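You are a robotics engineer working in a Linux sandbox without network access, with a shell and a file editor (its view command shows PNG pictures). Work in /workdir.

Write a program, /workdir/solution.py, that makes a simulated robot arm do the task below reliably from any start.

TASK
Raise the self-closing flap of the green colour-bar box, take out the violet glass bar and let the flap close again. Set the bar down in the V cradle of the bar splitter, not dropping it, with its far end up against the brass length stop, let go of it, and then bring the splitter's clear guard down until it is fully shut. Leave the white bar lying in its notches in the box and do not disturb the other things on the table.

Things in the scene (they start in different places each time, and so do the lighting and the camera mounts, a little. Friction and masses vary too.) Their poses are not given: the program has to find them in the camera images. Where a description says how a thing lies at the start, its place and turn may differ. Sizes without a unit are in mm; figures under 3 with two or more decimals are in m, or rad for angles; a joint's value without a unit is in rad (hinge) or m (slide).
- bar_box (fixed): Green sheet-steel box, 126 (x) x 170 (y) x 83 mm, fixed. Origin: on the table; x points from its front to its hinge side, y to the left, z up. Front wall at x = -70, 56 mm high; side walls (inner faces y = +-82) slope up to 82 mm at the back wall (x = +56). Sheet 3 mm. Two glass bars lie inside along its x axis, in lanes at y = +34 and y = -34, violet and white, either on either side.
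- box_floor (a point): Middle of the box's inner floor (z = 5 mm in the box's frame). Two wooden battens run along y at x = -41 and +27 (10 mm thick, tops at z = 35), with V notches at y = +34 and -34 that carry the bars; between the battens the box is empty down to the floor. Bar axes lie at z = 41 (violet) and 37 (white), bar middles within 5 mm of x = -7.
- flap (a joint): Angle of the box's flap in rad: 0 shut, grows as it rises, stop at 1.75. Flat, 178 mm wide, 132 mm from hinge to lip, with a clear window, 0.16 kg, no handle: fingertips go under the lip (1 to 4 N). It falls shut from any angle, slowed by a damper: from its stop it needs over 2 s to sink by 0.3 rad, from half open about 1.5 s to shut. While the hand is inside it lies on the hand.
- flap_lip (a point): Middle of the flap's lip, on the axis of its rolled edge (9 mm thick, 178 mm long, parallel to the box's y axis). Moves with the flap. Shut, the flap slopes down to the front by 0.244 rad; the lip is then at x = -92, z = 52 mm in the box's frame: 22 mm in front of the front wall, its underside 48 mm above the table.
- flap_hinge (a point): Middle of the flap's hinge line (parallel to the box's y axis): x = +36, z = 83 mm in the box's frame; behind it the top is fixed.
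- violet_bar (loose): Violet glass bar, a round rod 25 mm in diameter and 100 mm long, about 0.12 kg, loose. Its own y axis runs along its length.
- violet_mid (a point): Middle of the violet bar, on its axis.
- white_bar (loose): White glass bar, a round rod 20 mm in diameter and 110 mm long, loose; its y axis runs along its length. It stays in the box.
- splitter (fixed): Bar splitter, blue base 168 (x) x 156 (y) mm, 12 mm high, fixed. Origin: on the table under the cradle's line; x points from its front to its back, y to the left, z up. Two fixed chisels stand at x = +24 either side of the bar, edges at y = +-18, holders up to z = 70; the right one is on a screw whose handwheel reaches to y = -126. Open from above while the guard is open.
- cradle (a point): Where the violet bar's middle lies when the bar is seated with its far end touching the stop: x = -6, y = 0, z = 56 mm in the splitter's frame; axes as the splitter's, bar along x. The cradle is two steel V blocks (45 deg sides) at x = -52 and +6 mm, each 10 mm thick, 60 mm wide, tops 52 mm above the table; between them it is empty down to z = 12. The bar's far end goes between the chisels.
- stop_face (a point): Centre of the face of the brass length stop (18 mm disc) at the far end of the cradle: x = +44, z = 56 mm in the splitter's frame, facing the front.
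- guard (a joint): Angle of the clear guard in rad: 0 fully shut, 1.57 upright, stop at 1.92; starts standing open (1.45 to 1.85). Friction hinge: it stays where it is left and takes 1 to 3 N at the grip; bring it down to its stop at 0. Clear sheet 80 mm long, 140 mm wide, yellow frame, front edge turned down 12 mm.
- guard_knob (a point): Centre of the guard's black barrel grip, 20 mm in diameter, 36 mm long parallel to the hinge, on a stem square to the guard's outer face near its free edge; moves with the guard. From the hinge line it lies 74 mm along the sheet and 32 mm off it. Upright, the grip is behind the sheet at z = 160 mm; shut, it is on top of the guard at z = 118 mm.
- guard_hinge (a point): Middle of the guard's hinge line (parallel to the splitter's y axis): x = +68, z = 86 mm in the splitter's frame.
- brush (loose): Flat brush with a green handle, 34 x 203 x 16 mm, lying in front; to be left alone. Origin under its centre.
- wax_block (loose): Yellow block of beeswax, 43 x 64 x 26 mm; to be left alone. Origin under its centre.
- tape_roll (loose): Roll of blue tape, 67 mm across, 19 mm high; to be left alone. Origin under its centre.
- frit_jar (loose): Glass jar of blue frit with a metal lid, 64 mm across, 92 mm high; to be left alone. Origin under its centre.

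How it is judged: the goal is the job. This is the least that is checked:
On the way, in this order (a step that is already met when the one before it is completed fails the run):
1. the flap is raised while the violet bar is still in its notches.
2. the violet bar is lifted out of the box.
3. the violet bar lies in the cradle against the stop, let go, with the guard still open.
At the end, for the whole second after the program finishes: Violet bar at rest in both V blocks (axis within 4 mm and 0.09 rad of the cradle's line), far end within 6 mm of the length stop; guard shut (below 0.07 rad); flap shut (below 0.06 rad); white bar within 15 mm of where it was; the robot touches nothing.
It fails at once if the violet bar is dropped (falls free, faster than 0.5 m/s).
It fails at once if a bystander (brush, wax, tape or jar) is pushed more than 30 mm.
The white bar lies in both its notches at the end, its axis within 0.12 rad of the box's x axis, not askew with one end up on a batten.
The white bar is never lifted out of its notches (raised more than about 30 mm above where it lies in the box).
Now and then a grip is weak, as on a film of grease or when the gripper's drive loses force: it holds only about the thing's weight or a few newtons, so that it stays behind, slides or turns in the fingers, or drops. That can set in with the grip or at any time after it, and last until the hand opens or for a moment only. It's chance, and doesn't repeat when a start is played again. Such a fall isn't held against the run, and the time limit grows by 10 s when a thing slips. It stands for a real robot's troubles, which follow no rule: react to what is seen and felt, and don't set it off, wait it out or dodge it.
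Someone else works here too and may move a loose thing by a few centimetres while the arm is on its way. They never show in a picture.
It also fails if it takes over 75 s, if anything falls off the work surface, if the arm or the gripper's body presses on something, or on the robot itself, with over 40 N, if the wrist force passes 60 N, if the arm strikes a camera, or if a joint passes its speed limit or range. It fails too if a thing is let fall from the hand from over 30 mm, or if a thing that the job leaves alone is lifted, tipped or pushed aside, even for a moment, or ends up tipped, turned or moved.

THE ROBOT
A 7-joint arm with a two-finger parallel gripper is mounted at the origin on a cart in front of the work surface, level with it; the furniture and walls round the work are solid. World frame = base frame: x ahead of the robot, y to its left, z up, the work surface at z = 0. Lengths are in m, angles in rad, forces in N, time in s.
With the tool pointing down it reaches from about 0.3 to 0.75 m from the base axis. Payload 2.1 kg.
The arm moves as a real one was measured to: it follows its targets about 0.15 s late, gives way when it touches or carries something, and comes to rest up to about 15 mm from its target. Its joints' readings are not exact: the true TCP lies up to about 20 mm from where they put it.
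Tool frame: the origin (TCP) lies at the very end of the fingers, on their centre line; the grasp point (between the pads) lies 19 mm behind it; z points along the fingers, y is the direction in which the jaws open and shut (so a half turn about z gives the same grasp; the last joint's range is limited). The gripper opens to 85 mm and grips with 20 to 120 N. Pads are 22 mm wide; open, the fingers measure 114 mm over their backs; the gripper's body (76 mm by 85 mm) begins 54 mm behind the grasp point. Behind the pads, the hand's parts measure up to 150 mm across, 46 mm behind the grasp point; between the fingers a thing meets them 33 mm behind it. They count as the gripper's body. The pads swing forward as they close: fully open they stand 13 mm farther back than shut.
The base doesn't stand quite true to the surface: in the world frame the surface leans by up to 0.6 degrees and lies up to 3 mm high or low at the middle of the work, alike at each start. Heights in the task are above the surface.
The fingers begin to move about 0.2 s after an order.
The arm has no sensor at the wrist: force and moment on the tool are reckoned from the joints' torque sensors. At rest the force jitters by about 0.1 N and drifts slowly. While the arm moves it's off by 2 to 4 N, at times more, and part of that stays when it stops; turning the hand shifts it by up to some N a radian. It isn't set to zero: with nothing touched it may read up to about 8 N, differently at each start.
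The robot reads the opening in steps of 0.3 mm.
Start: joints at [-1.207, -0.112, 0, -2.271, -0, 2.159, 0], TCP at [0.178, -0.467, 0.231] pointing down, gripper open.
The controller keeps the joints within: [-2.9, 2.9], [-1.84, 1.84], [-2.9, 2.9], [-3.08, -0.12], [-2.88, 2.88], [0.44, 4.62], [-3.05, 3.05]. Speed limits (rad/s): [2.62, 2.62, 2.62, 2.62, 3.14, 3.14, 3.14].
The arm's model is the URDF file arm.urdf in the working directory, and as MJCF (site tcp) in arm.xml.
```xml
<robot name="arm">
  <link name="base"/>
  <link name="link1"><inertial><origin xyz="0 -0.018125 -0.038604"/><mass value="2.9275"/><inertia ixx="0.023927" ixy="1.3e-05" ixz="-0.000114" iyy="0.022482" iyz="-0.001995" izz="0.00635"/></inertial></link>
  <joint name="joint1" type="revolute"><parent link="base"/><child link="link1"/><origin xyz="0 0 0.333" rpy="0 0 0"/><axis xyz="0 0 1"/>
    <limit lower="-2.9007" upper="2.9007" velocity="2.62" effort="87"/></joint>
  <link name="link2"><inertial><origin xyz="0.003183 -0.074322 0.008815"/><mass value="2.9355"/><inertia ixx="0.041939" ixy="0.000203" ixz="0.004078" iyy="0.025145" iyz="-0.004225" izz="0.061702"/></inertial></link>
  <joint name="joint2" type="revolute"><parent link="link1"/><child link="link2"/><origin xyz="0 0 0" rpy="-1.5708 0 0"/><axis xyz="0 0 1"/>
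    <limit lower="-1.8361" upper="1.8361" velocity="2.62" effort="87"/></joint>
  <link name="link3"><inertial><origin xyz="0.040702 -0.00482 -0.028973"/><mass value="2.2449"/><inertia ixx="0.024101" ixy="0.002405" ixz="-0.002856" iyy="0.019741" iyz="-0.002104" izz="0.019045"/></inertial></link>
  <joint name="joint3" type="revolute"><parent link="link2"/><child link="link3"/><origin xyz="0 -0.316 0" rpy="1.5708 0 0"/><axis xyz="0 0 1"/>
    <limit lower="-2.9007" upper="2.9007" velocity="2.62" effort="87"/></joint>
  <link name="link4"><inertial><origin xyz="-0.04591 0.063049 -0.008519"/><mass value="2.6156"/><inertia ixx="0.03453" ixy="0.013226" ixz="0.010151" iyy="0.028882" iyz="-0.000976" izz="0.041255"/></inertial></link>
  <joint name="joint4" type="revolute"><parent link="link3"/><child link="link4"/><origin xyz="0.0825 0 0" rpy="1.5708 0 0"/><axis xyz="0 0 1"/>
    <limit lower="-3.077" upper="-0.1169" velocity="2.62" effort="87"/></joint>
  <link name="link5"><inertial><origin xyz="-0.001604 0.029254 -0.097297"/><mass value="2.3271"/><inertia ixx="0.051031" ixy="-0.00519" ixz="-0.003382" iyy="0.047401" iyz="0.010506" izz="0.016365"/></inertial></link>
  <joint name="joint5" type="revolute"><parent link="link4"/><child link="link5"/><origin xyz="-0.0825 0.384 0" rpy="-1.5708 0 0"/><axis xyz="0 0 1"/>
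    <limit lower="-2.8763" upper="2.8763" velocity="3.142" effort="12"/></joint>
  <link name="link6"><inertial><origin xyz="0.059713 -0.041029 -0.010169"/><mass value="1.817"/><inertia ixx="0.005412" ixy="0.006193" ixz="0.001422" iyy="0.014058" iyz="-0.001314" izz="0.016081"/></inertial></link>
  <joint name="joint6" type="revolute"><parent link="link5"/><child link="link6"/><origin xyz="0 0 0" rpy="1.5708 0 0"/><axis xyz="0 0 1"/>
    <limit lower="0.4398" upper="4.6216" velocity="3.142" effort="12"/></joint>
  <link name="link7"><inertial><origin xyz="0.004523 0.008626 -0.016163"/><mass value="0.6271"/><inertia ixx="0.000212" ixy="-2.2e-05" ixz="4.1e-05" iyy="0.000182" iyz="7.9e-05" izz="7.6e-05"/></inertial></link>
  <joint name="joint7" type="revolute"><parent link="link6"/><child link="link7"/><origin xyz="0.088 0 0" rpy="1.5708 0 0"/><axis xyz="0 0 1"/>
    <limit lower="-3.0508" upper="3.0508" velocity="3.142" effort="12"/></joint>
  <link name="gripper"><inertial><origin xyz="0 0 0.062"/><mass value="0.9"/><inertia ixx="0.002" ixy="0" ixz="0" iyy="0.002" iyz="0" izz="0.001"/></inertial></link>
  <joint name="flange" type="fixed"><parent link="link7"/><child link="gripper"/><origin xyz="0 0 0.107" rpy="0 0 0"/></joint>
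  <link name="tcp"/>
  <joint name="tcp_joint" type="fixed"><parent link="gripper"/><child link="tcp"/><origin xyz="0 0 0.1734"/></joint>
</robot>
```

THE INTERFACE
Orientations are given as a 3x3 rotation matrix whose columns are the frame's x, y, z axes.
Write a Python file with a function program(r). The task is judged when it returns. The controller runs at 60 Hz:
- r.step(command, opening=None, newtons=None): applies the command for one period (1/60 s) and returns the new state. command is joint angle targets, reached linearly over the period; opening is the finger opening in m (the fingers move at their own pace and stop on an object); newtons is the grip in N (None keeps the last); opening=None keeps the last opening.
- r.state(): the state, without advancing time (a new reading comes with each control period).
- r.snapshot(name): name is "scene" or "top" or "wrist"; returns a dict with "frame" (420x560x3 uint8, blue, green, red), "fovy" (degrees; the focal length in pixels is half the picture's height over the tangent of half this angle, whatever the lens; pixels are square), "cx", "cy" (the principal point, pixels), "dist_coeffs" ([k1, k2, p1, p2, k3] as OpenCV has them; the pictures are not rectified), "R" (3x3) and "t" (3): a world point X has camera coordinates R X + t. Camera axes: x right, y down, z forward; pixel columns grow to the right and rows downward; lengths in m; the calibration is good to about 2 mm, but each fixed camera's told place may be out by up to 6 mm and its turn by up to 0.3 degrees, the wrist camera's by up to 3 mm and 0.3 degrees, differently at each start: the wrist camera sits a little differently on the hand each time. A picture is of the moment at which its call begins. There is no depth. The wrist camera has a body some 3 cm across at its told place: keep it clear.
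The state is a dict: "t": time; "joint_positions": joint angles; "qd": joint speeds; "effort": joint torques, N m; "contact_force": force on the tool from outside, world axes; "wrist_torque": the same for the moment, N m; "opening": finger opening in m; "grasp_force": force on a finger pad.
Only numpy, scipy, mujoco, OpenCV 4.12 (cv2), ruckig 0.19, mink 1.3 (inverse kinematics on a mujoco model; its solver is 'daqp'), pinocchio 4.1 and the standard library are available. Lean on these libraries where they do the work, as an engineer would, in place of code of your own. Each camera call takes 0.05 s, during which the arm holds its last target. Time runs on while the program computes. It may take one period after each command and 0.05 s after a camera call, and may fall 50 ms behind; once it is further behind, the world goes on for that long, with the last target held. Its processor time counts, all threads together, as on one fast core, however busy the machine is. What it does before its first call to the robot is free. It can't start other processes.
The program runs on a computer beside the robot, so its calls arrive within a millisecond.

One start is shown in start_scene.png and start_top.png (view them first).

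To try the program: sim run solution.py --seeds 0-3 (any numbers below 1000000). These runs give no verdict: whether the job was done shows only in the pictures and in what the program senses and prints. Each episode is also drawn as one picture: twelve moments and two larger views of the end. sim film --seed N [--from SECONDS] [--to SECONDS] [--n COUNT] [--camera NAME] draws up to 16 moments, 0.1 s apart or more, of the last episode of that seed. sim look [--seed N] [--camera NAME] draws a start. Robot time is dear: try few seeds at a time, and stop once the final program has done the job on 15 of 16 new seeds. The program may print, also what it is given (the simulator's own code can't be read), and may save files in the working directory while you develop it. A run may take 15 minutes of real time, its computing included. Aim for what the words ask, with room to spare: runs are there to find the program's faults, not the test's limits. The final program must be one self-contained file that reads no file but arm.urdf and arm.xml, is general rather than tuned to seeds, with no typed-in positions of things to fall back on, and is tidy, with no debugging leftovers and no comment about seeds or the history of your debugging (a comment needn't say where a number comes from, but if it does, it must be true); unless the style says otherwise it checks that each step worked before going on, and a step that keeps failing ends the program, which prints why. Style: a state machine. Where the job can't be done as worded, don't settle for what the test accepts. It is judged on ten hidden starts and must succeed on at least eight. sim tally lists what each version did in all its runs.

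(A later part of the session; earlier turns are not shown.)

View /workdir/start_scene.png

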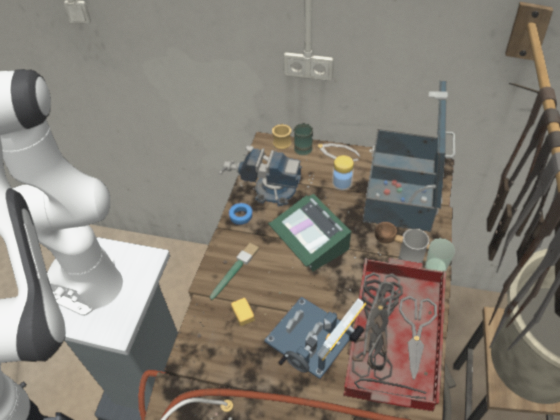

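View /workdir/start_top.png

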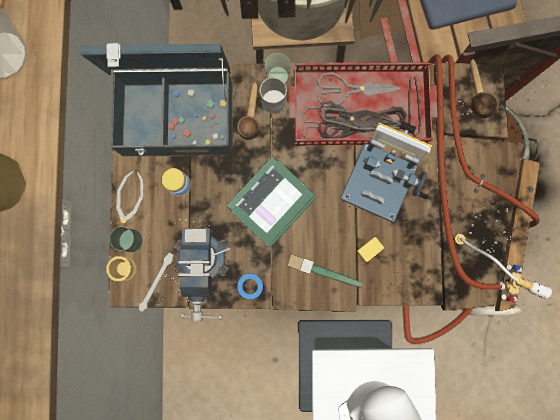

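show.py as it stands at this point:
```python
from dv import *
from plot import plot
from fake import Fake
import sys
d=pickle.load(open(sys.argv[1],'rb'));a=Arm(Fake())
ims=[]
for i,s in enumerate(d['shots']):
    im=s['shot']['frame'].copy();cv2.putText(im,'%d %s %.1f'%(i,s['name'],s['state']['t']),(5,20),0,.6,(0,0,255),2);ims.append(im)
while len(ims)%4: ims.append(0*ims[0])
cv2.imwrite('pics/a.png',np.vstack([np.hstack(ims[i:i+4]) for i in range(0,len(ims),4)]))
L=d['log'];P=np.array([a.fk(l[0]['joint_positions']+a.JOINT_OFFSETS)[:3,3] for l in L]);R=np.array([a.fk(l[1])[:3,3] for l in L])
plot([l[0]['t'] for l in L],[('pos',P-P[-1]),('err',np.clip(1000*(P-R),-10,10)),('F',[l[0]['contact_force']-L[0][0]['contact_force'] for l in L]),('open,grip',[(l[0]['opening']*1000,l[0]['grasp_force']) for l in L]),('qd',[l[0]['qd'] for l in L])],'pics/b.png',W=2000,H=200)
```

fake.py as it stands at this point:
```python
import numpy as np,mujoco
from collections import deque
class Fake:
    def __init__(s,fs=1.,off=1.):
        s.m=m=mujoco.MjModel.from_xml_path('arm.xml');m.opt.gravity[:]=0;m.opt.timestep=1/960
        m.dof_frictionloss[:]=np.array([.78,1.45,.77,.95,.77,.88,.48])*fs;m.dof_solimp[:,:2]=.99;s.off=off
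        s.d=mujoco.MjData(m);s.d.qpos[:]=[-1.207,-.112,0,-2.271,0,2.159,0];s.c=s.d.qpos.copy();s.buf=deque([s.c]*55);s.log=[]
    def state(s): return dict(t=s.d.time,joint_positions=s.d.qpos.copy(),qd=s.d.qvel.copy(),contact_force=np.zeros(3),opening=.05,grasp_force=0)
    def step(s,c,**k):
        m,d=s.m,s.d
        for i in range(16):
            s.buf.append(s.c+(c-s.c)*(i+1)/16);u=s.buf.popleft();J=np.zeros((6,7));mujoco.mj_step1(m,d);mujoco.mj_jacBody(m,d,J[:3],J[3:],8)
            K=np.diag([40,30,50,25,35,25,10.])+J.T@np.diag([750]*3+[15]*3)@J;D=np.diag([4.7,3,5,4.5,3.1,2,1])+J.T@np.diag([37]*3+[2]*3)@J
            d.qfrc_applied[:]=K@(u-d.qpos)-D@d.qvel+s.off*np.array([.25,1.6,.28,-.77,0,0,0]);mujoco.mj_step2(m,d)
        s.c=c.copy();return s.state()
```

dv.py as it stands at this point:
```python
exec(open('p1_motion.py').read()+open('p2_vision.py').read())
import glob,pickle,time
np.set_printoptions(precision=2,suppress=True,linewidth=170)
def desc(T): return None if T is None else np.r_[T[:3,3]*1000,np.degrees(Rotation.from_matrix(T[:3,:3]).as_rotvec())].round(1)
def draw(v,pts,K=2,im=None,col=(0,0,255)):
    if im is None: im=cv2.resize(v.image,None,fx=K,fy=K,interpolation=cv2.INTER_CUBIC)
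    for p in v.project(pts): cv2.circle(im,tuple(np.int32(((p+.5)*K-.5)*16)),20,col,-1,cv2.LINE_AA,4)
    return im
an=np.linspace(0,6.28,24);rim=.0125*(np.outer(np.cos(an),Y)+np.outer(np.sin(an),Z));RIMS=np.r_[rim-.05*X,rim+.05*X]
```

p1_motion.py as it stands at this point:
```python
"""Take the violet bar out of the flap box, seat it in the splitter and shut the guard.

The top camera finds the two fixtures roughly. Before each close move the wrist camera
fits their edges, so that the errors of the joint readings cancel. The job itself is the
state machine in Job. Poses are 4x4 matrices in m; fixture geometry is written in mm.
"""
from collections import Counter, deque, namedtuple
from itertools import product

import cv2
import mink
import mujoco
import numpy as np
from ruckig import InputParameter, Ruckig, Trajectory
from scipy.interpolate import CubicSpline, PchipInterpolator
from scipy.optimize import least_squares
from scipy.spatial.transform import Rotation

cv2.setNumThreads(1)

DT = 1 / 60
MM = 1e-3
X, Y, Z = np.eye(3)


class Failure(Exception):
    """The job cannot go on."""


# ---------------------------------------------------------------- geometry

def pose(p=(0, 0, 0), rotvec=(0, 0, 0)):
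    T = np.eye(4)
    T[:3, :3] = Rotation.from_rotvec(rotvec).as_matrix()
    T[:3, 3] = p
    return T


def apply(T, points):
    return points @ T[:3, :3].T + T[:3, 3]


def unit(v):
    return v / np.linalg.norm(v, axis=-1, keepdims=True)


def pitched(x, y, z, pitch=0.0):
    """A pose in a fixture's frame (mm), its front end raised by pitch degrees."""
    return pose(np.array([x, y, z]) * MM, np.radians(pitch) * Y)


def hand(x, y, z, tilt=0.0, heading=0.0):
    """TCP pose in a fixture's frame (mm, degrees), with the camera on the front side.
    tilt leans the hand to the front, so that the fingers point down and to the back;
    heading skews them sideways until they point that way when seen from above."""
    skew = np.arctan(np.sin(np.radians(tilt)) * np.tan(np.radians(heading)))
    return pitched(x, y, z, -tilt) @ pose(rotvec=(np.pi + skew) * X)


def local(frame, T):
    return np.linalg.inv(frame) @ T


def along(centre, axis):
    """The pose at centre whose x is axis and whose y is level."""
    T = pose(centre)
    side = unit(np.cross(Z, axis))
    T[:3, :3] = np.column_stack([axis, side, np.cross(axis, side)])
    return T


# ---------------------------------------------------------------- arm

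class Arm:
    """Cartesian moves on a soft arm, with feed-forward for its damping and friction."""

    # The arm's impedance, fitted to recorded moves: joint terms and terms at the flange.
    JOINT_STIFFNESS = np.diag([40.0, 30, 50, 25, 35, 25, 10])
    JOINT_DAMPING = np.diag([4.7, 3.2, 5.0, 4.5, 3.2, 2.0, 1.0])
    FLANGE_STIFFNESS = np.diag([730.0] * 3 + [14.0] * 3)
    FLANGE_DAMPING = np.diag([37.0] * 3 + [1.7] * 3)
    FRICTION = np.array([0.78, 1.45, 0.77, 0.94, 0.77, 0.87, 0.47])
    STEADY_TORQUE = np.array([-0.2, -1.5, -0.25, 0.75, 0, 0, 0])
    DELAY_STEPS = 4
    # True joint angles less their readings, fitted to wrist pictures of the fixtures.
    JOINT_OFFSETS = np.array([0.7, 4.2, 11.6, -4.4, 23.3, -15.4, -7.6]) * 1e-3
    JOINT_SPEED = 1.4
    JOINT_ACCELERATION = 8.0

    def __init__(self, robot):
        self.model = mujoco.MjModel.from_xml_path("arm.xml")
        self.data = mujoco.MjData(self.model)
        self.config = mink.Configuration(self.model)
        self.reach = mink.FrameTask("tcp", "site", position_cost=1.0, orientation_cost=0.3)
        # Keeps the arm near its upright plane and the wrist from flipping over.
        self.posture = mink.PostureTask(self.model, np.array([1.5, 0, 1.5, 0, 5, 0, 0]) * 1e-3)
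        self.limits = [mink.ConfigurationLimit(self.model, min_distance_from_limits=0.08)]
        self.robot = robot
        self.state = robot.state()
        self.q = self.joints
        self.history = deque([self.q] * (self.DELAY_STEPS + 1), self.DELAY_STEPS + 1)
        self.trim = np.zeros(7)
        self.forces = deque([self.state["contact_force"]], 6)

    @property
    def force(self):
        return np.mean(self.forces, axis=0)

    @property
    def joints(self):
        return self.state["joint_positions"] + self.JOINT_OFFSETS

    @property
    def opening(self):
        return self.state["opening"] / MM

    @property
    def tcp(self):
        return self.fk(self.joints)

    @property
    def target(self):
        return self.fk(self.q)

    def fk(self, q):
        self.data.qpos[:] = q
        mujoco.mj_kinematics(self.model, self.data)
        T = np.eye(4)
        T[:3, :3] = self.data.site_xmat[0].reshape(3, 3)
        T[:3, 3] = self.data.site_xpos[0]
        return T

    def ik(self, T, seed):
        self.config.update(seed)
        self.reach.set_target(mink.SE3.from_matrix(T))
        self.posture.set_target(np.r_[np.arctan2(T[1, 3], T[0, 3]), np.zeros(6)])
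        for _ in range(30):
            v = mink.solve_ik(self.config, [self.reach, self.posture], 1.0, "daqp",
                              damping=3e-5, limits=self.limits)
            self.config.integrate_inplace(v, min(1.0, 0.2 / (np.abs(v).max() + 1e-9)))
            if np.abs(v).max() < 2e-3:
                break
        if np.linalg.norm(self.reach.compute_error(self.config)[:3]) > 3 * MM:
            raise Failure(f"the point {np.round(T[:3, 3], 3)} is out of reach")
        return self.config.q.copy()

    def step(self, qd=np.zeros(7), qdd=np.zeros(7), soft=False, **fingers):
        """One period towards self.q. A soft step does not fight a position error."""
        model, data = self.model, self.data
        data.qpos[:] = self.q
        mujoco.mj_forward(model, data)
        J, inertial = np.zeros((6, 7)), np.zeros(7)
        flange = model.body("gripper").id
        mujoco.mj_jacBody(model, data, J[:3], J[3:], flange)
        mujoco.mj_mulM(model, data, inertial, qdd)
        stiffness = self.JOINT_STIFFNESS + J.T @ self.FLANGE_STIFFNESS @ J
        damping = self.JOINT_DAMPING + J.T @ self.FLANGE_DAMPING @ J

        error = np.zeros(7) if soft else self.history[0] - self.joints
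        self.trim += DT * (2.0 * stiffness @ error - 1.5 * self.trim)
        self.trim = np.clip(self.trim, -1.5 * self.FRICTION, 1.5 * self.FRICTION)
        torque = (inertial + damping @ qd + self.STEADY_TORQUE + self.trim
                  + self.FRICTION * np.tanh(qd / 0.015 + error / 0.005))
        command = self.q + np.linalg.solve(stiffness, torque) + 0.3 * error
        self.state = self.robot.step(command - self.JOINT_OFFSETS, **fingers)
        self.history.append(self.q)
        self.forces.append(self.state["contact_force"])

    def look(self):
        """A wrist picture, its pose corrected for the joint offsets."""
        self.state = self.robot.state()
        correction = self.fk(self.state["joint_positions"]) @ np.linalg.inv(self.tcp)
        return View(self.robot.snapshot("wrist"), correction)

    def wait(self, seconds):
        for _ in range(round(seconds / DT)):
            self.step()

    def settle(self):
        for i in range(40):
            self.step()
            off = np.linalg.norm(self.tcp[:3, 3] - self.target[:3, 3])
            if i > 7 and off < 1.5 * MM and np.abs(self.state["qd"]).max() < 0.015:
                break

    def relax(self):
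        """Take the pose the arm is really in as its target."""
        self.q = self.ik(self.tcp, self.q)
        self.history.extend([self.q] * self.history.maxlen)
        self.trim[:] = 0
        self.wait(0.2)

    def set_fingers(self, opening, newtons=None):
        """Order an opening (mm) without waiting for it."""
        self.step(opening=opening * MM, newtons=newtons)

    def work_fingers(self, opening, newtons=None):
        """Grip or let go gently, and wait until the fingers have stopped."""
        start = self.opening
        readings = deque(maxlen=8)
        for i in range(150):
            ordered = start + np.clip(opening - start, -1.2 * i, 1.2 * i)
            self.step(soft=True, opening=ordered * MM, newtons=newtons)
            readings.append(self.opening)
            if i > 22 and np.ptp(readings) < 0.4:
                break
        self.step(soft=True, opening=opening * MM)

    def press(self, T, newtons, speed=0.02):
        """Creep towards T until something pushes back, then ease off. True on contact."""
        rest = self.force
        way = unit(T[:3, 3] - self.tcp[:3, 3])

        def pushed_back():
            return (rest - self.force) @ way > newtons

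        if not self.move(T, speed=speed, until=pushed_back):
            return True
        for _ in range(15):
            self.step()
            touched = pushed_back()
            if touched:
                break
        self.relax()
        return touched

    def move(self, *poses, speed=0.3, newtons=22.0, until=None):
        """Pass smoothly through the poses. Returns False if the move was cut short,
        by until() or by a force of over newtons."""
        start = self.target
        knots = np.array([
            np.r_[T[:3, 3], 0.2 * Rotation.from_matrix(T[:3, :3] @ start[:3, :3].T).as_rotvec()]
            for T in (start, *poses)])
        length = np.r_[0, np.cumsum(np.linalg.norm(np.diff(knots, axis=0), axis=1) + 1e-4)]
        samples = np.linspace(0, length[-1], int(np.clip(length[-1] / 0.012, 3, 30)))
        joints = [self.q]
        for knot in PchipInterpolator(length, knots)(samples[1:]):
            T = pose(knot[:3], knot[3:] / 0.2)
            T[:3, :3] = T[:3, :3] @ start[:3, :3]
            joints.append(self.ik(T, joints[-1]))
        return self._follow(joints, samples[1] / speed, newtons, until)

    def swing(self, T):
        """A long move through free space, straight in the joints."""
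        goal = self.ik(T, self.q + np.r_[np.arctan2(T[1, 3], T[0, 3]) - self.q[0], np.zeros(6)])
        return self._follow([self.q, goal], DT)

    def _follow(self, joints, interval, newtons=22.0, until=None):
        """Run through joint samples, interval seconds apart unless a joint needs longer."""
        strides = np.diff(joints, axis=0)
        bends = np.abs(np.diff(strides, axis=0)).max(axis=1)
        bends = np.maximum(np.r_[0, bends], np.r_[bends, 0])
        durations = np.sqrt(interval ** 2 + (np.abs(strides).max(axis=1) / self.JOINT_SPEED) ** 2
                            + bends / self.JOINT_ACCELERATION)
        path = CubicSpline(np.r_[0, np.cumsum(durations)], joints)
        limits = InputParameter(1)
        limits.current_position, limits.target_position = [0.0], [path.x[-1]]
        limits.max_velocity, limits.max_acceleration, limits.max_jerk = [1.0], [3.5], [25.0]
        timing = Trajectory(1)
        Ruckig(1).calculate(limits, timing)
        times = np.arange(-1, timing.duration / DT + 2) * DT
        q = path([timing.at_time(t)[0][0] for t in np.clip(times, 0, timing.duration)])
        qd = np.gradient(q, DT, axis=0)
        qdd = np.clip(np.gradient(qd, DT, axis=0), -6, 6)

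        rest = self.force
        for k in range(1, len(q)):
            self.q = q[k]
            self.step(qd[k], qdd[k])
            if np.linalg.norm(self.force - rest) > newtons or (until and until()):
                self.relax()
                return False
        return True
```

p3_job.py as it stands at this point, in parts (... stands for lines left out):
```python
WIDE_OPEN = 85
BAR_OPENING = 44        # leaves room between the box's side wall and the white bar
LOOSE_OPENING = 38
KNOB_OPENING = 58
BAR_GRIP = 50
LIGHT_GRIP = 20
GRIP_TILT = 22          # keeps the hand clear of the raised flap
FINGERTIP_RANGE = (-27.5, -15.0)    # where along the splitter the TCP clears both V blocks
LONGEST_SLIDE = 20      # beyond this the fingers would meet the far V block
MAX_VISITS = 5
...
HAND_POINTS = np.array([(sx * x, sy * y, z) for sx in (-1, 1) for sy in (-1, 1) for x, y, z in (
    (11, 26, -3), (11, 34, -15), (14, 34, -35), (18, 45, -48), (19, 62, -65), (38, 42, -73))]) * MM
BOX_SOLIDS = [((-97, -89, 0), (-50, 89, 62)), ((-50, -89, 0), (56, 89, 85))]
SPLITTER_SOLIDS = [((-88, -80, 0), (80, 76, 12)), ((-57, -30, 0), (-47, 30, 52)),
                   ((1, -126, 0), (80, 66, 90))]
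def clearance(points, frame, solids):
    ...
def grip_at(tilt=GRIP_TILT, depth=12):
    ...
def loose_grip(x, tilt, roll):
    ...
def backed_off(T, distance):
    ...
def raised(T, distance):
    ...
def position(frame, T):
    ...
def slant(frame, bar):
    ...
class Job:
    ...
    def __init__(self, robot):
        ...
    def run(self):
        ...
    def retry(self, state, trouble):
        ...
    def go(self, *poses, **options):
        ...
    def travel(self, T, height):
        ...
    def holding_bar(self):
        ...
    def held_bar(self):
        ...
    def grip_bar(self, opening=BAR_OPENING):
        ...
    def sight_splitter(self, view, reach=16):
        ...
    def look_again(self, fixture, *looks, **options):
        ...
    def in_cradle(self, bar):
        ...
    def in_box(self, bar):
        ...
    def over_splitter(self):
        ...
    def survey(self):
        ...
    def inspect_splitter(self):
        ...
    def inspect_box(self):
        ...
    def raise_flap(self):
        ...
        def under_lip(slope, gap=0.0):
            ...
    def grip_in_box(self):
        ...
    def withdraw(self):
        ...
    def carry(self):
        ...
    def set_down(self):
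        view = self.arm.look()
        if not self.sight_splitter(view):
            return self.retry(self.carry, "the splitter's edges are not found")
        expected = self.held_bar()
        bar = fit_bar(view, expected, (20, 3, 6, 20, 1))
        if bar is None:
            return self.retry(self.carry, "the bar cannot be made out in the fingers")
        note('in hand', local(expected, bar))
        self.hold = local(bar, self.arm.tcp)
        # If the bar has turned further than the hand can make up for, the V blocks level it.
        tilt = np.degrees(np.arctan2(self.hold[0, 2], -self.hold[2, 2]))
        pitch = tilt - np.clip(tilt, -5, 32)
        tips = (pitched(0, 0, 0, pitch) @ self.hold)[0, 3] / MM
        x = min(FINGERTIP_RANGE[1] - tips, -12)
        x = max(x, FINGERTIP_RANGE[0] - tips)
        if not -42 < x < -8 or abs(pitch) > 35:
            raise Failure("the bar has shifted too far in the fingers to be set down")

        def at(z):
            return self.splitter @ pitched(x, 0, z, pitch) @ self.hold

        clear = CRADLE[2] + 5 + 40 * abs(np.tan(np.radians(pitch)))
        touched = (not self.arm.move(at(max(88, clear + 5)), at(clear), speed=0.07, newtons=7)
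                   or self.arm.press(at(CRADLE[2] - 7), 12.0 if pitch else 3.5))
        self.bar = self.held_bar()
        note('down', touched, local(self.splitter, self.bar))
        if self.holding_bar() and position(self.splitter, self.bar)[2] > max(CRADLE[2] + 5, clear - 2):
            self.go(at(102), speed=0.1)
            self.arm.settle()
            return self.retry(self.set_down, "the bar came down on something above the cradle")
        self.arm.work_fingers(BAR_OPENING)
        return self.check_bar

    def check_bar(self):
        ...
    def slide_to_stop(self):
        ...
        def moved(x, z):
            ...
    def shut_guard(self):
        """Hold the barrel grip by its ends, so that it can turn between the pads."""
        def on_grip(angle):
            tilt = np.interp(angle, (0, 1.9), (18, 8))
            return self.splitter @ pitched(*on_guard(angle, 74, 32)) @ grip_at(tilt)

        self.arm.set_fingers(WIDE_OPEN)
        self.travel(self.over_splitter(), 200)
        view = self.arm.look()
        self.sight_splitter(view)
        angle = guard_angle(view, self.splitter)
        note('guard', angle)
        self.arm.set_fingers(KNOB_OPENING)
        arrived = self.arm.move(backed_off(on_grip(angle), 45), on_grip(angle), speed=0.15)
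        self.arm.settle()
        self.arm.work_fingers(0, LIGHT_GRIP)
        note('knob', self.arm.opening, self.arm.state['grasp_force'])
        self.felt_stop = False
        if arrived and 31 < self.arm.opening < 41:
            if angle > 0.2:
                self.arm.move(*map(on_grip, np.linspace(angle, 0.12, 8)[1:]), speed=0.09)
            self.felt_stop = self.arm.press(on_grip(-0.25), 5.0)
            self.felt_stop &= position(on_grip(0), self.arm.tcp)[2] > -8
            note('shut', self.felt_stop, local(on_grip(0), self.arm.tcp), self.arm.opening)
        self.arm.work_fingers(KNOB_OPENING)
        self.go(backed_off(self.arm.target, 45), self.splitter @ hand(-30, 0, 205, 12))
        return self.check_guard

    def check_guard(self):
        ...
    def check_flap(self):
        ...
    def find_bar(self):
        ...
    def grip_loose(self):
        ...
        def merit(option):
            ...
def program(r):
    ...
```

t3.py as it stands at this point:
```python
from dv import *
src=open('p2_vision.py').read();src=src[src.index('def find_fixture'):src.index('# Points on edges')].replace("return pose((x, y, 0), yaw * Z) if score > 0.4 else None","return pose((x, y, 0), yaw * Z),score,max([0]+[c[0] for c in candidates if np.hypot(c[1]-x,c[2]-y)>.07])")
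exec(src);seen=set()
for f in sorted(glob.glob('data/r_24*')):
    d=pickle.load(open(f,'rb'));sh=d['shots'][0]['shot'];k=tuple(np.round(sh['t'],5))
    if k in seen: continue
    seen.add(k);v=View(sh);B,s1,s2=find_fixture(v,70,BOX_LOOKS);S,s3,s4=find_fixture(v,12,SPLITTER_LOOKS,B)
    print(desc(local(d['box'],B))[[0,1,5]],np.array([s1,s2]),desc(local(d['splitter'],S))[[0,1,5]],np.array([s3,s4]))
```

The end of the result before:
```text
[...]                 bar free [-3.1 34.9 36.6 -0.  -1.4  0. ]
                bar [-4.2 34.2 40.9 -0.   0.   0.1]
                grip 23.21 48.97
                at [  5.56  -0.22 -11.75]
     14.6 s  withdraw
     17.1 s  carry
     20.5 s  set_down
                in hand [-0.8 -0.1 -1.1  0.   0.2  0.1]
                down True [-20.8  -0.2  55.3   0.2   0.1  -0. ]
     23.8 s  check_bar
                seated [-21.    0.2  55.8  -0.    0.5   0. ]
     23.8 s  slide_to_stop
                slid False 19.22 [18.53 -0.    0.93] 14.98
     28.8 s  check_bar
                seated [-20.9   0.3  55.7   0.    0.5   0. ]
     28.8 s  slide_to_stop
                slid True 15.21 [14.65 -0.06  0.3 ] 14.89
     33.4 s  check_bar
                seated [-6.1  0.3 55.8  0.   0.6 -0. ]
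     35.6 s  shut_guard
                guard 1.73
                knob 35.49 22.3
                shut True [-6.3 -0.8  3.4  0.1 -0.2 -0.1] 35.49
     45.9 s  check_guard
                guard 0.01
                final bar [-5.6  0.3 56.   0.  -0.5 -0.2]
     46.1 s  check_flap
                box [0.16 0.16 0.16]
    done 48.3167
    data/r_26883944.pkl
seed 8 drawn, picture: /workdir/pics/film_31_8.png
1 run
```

```bash
cd /workdir; python3 show.py data/r_26883944.pkl
```

View /workdir/pics/b.png

View /workdir/pics/film_28_11.png

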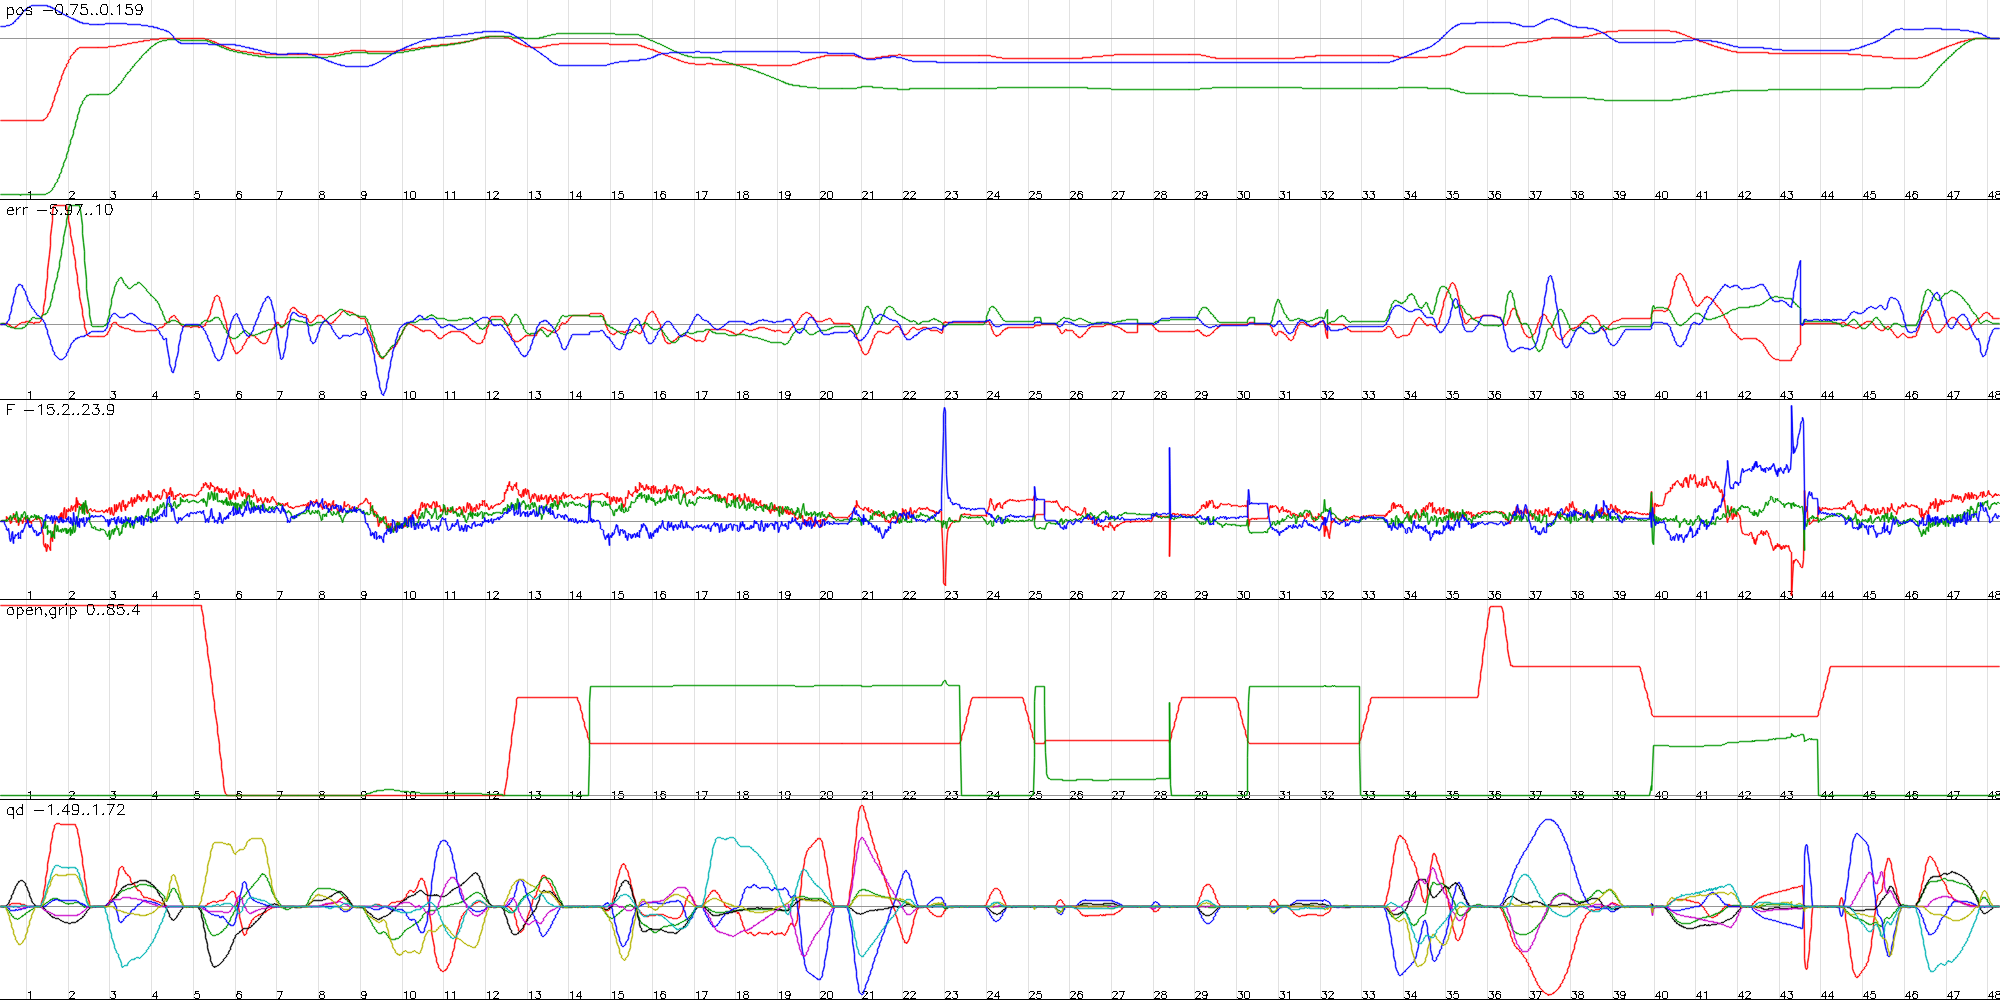

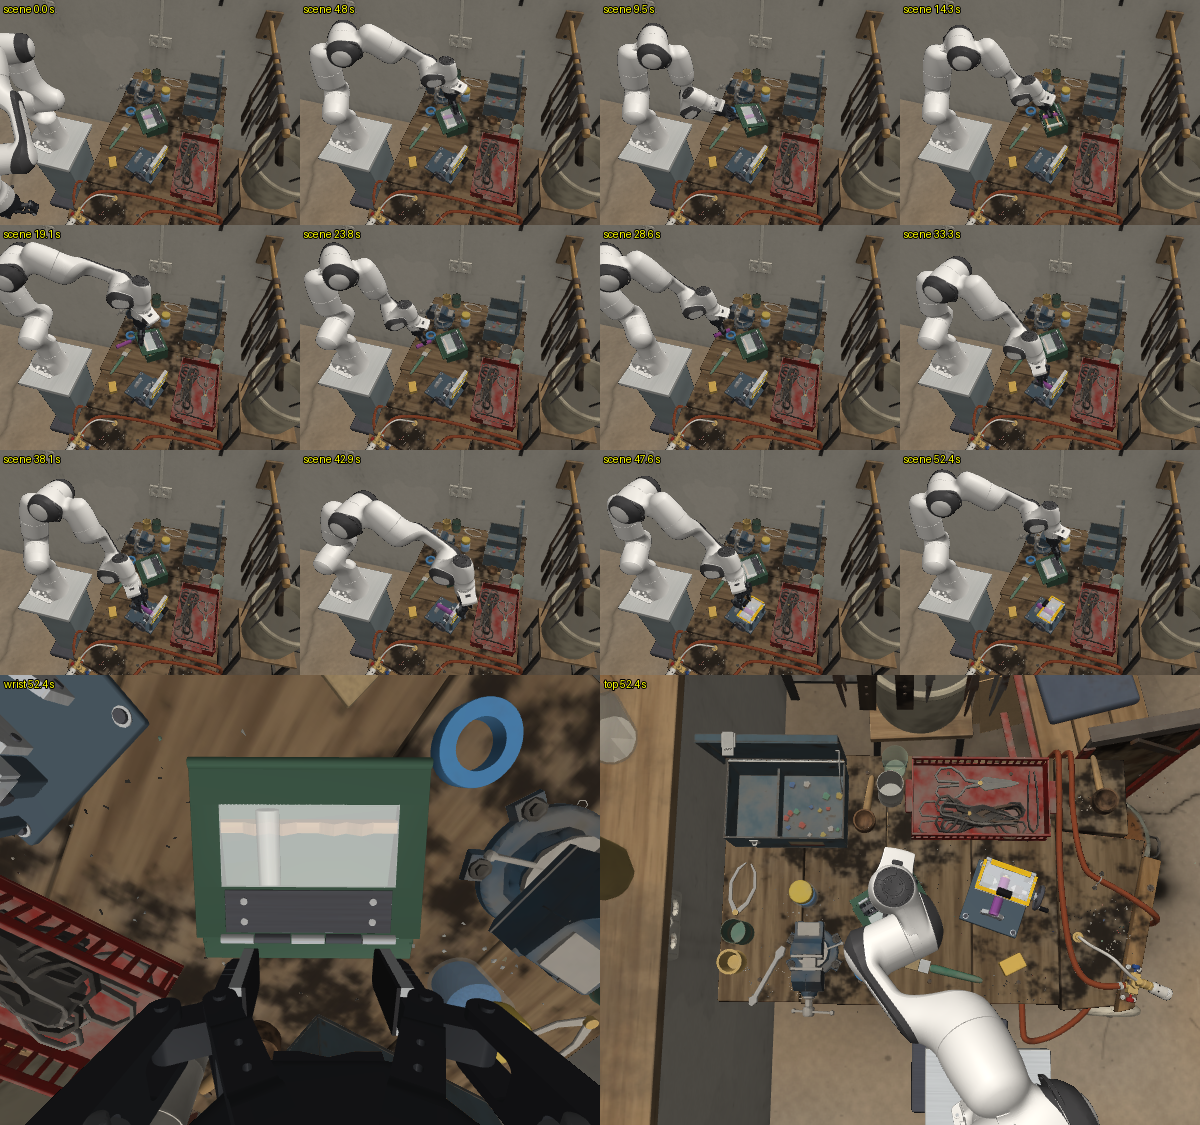

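```bash
cd /workdir; python3 - <<'E'
s=open('p1_motion.py').read()
s=s.replace("""    def ik(self, T, seed):
""",'''    def ik(self, T, seed, keep_posture=False):
        """Joint angles for T near seed, in the best posture unless seed's is to be kept."""
        tasks = [self.reach] if keep_posture else [self.reach, self.posture]
''')
s=s.replace('''mink.solve_ik(self.config, [self.reach, self.posture], 1.0, "daqp",
                              damping=3e-5, limits=self.limits)''','''mink.solve_ik(self.config, tasks, 1.0, "daqp", damping=3e-5, limits=self.limits)''')
s=s.replace("self.q = self.ik(self.tcp, self.q)","self.q = self.joints")
a=s.index("        samples = np.linspace(0, length");b=s.index("    def swing")
s=s[:a]+'''        curve = PchipInterpolator(length, knots)

        def pose_at(s):
            knot = curve(s)
            T = pose(knot[:3], knot[3:] / 0.2)
            T[:3, :3] = T[:3, :3] @ start[:3, :3]
            return T

        samples, joints = [0.0], [self.q]
        for s in np.linspace(0, length[-1], int(np.clip(length[-1] / 0.012, 3, 30)))[1:]:
            goal = self.ik(pose_at(s), joints[-1])
            # Where the elbow swings far, extra samples keep the hand on its path.
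            for left in range(int(np.abs(goal - joints[-1]).max() / 0.12) + 1, 1, -1):
                samples.append(samples[-1] + (s - samples[-1]) / left)
                seed = joints[-1] + (goal - joints[-1]) / left
                joints.append(self.ik(pose_at(samples[-1]), seed, keep_posture=True))
            samples.append(s)
            joints.append(goal)
        return self._follow(joints, np.diff(samples) / speed, newtons, until)

'''+s[b:]
s=s.replace("joints, interval, newtons","joints, intervals, newtons").replace("interval seconds apart unless","intervals seconds apart unless").replace("np.sqrt(interval ** 2","np.sqrt(intervals ** 2")
open('p1_motion.py','w').write(s)
s=open('p3_job.py').read()
s=s.replace("12.0 if pitch else 3.5))","12.0 if pitch else 3.5, speed=0.013))")
s=s.replace("@ grip_at(tilt)\n","@ grip_at(tilt, depth=17)\n").replace("backed_off(on_grip(angle), 45)","backed_off(on_grip(angle), 50)")
open('p3_job.py','w').write(s)
E
cat > t5.py <<'E'
import sys,time
exec(open('p1_motion.py').read()+open('p2_vision.py').read()+open('p3_job.py').read())
from fake import Fake
from scipy.spatial import cKDTree
np.set_printoptions(precision=1,suppress=True,linewidth=170)
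g=np.random.default_rng(int(sys.argv[1]));U=g.uniform
for n in range(12):
    B=pose((U(.51,.62),U(.24,.34),0),U(.6,1.05)*Z);S=pose((U(.49,.61),U(-.08,.05),0),U(-.6,-.15)*Z);lane=g.choice([-34,34])
    a=Arm(Fake());L=[];st=a.step;dev=[];V=[]
    def step(*x,**k): st(*x,**k);L.append(a.tcp[:3,3]);V.append(np.r_[abs(a.state['qd']).max(),abs(a.q[4]),a.q[5],-a.q[3]])
    a.step=step
    def mv(*P,**k):
        s=a.target;kn=np.array([np.r_[T[:3,3],.2*Rotation.from_matrix(T[:3,:3]@s[:3,:3].T).as_rotvec()] for T in (s,*P)])
        l=np.r_[0,np.cumsum(np.linalg.norm(np.diff(kn,axis=0),axis=1)+1e-4)];C=PchipInterpolator(l,kn)(np.linspace(0,l[-1],1500))[:,:3]
        L.clear();a.move(*P,**k);a.wait(.15);dev.append(1000*cKDTree(C).query(L)[0].max())
    a.move(raised(a.target,100));a.swing(S@hand(35,0,235,10));a.settle()
    mv(B@hand(0,0,200,6),B@hand(0,0,140,6),speed=.4)
    o=B[:3,:3].T@apply(B,on_flap(132,0)*MM);h=np.degrees(np.arctan2(o[1],o[0]))
    def ul(sl,gap=0):
        t=np.interp(sl,(10,82),(46,22));f=np.interp(sl,(50,82),(1,0));return B@hand(*(on_flap(132,0,sl,above=0)-pitched(0,0,0,-t)[:3,:3]@[15.5+gap,0,19]),t,h*f)
    try:
        mv(B@hand(-70,0,130,20,h),B@hand(-120,0,85,46,h));mv(pose(B[:3,:3]@[-.024,0,.022])@ul(-14,4),ul(-14,4),speed=.09)
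        mv(*map(ul,np.linspace(-8,82,7)),speed=.14);H=grip_at();G=B@pitched(-7,lane,41)@H;t0=a.state['t']
        mv(backed_off(G,75),backed_off(G,40),G,speed=.2);t0=a.state['t']-t0
        mv(*[B@pitched(x,lane,z,p)@H for x,z,p in [(-7,45,0),(-6,57,1),(-8,66,13),(-32,73,13),(-75,98,13),(-150,105,10)]],speed=.14)
        mv(S@pitched(-70,0,108,8)@H,S@pitched(-19,0,102)@H,speed=.25);mv(S@pitched(-19,0,88)@H,S@pitched(-19,0,56)@H,speed=.07)
        mv(S@pitched(-32,0,56)@H,speed=.08);mv(S@pitched(-17,0,58)@H,speed=.02)
        mv(backed_off(a.target,35),S@hand(-20,0,125,8),S@hand(-10,0,200,8),S@hand(35,0,235,10))
        og=lambda an:S@pitched(*on_guard(an,74,32))@grip_at(np.interp(an,(0,1.9),(18,8)),17)
        mv(backed_off(og(1.8),50),og(1.8),speed=.15);mv(*map(og,np.linspace(1.8,.12,8)[1:]),speed=.09);mv(og(0),speed=.02);mv(backed_off(a.target,45),S@hand(-30,0,205,12))
        print(np.array(dev),np.array(V).max(0),round(t0,1),round(a.state['t']))
    except Failure as e: print(e,len(dev))
E
for k in 0 1 2; do python3 t5.py $k > o$k & done; wait; cat o0 o1 o2; rm o0 o1 o2
```

```text
[2.1 1.6 0.9 1.1 1.  0.9 0.8 0.9 0.3 0.8 1.6 1.1 0.7 0.7 1. ] [1.4 0.4 4.1 2.8] 1.7 32
[1.8 1.6 1.  1.  1.1 1.2 0.8 0.8 0.2 0.6 1.6 1.1 1.1 0.9 0.7] [1.4 0.2 4.2 2.7] 1.7 31
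[1.7 1.5 0.9 1.1 1.  0.8 1.7 1.  0.5 0.8 1.9 1.5 0.7 0.6 0.9] [1.4 0.3 4.2 2.9] 1.9 32
[1.4 1.4 0.8 1.1 1.  1.3 1.3 0.9 0.4 0.6 1.5 1.1 0.7 0.6 0.7] [1.4 0.5 4.4 3. ] 2.6 34
[1.9 1.5 1.1 1.2 1.  0.8 1.6 1.  0.4 0.6 1.4 1.1 0.7 0.6 0.7] [1.4 0.3 4.  2.6] 1.7 31
[2.3 1.4 1.1 1.1 1.6 0.8 0.8 0.5 0.3 0.7 1.9 1.2 0.6 0.6 0.7] [1.4 0.3 4.1 2.8] 1.7 31
[1.8 1.5 1.  0.9 1.7 0.8 1.1 0.9 0.3 0.7 1.4 1.1 0.7 0.6 0.6] [1.4 0.3 4.1 2.9] 1.8 32
[1.5 1.4 1.1 3.7 1.1 1.  1.9 1.1 0.6 0.7 1.7 1.5 0.7 0.6 0.9] [1.4 0.4 4.1 2.9] 1.7 32
[2.4 1.3 1.  1.  1.1 0.8 0.8 0.6 0.6 0.6 1.6 7.9 0.8 0.5 0.8] [1.4 0.6 4.1 2.8] 1.7 35
[1.8 1.4 0.9 1.1 1.1 0.8 1.  1.2 0.5 0.8 1.4 1.  0.6 0.6 0.6] [1.4 0.5 4.2 3. ] 2.1 34
[2.1 1.4 1.  1.  1.1 1.2 1.  0.6 0.2 0.8 1.4 1.1 0.7 0.6 0.9] [1.4 0.3 4.3 2.8] 1.8 34
[3.2 1.4 1.2 1.  1.  0.8 0.9 0.5 0.3 0.8 1.4 1.1 0.7 0.6 0.8] [1.4 0.3 4.1 2.8] 1.7 31
[2.1 1.6 0.9 0.8 1.  0.9 1.5 0.9 0.3 0.7 1.8 1.4 0.9 0.7 0.9] [1.4 0.2 4.  2.8] 1.7 30
[1.5 1.5 1.  1.  1.  1.1 1.3 1.  0.4 0.6 1.7 1.4 0.7 0.6 0.8] [1.4 0.3 4.1 2.9] 1.7 31
[ 2.1  1.6  1.1  0.9  1.1  0.8  1.   0.7  0.6  0.7  1.8 11.1  0.8  0.6  0.6] [1.4 0.9 4.1 2.8] 1.7 36
[1.7 1.3 1.1 1.  1.6 0.7 1.4 0.8 0.4 0.8 1.8 1.4 0.9 0.8 0.9] [1.4 0.2 4.1 2.8] 1.7 31
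[1.8 1.5 1.  0.9 1.7 0.8 1.8 1.  0.5 0.8 2.  1.5 0.8 0.6 0.8] [1.4 0.3 4.1 2.8] 1.8 31
[1.7 1.6 1.  1.  1.1 1.  0.8 0.8 0.5 0.7 1.1 1.  0.6 0.6 0.8] [1.4 0.5 4.2 2.8] 1.7 34
[1.7 1.5 0.8 1.2 1.  1.2 0.7 0.7 0.3 0.7 1.7 1.  0.6 0.8 0.7] [1.4 0.5 4.3 2.9] 2.4 36
[1.7 1.5 0.9 0.9 1.2 1.  1.3 0.9 0.3 0.7 1.8 1.2 0.7 0.7 0.9] [1.4 0.2 4.1 2.8] 1.7 30
[1.9 1.4 1.1 2.4 1.  0.9 0.9 1.  0.3 0.8 1.6 1.1 0.6 0.8 0.8] [1.4 0.4 4.1 2.9] 1.7 33
[1.4 1.4 1.  1.4 1.  0.9 1.1 0.8 0.3 0.7 1.6 1.3 0.7 0.6 0.7] [1.4 0.2 4.1 2.9] 1.7 30
[1.4 1.4 0.8 1.4 1.4 1.3 2.  1.1 0.6 0.7 1.8 1.3 0.7 0.6 0.8] [1.4 0.5 4.3 2.9] 2.1 35
[2.  1.4 1.  1.  1.5 0.7 0.9 0.9 0.3 0.8 1.5 1.1 0.6 0.6 0.9] [1.4 0.3 4.1 2.8] 1.7 33
[2.  2.2 0.8 4.1 0.8 2.1 1.1 1.  0.4 0.8 1.6 1.1 0.7 0.6 0.8] [1.8 0.7 4.3 2.9] 2.3 41
[1.7 2.2 0.8 1.5 1.2 1.1 0.8 0.7 0.3 0.8 1.4 1.3 0.7 0.6 0.6] [1.4 0.5 4.3 3. ] 2.4 35
[1.7 1.5 1.1 1.  1.5 0.8 1.8 1.1 0.4 0.8 2.  1.6 0.9 0.6 1. ] [1.4 0.2 4.1 2.8] 1.7 31
[1.5 1.6 0.9 1.1 1.7 1.4 0.8 0.6 0.3 0.6 1.6 1.1 1.2 1.  0.7] [1.4 0.4 4.3 2.8] 1.8 32
[3.1 1.4 0.9 0.9 1.1 1.  1.3 1.  0.4 0.8 1.6 1.4 0.7 0.6 0.8] [1.4 0.4 4.1 2.8] 1.7 33
[2.7 1.4 1.1 1.2 1.  0.8 1.2 0.5 0.3 0.8 1.6 1.2 0.7 0.7 0.7] [1.4 0.3 4.  2.7] 1.7 31
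[1.8 1.5 1.  1.  1.  0.8 1.2 0.9 0.3 0.7 1.8 1.3 0.7 0.8 0.9] [1.4 0.2 4.1 2.8] 1.7 31
[1.7 1.4 1.  0.9 1.5 0.8 0.8 0.9 0.5 0.8 1.5 1.  0.6 0.6 0.7] [1.4 0.5 4.1 2.9] 1.8 33
[1.8 1.5 1.1 1.1 1.  0.9 1.2 0.7 0.3 0.7 1.7 1.2 1.  1.  0.8] [1.4 0.2 4.  2.7] 1.7 30
[1.4 2.7 0.9 1.7 1.1 0.8 1.4 0.9 0.4 0.6 1.4 1.1 0.7 0.6 0.6] [1.4 0.4 4.2 2.9] 2.1 33
[2.3 1.4 1.1 1.  1.6 0.7 0.9 0.6 0.2 0.6 1.4 1.1 0.7 0.6 0.6] [1.4 0.4 4.1 2.8] 1.7 33
[1.9 1.5 1.1 0.9 1.1 0.7 1.2 0.7 0.4 0.6 1.1 1.  0.8 0.6 0.6] [1.4 0.4 4.1 2.7] 1.7 33
```

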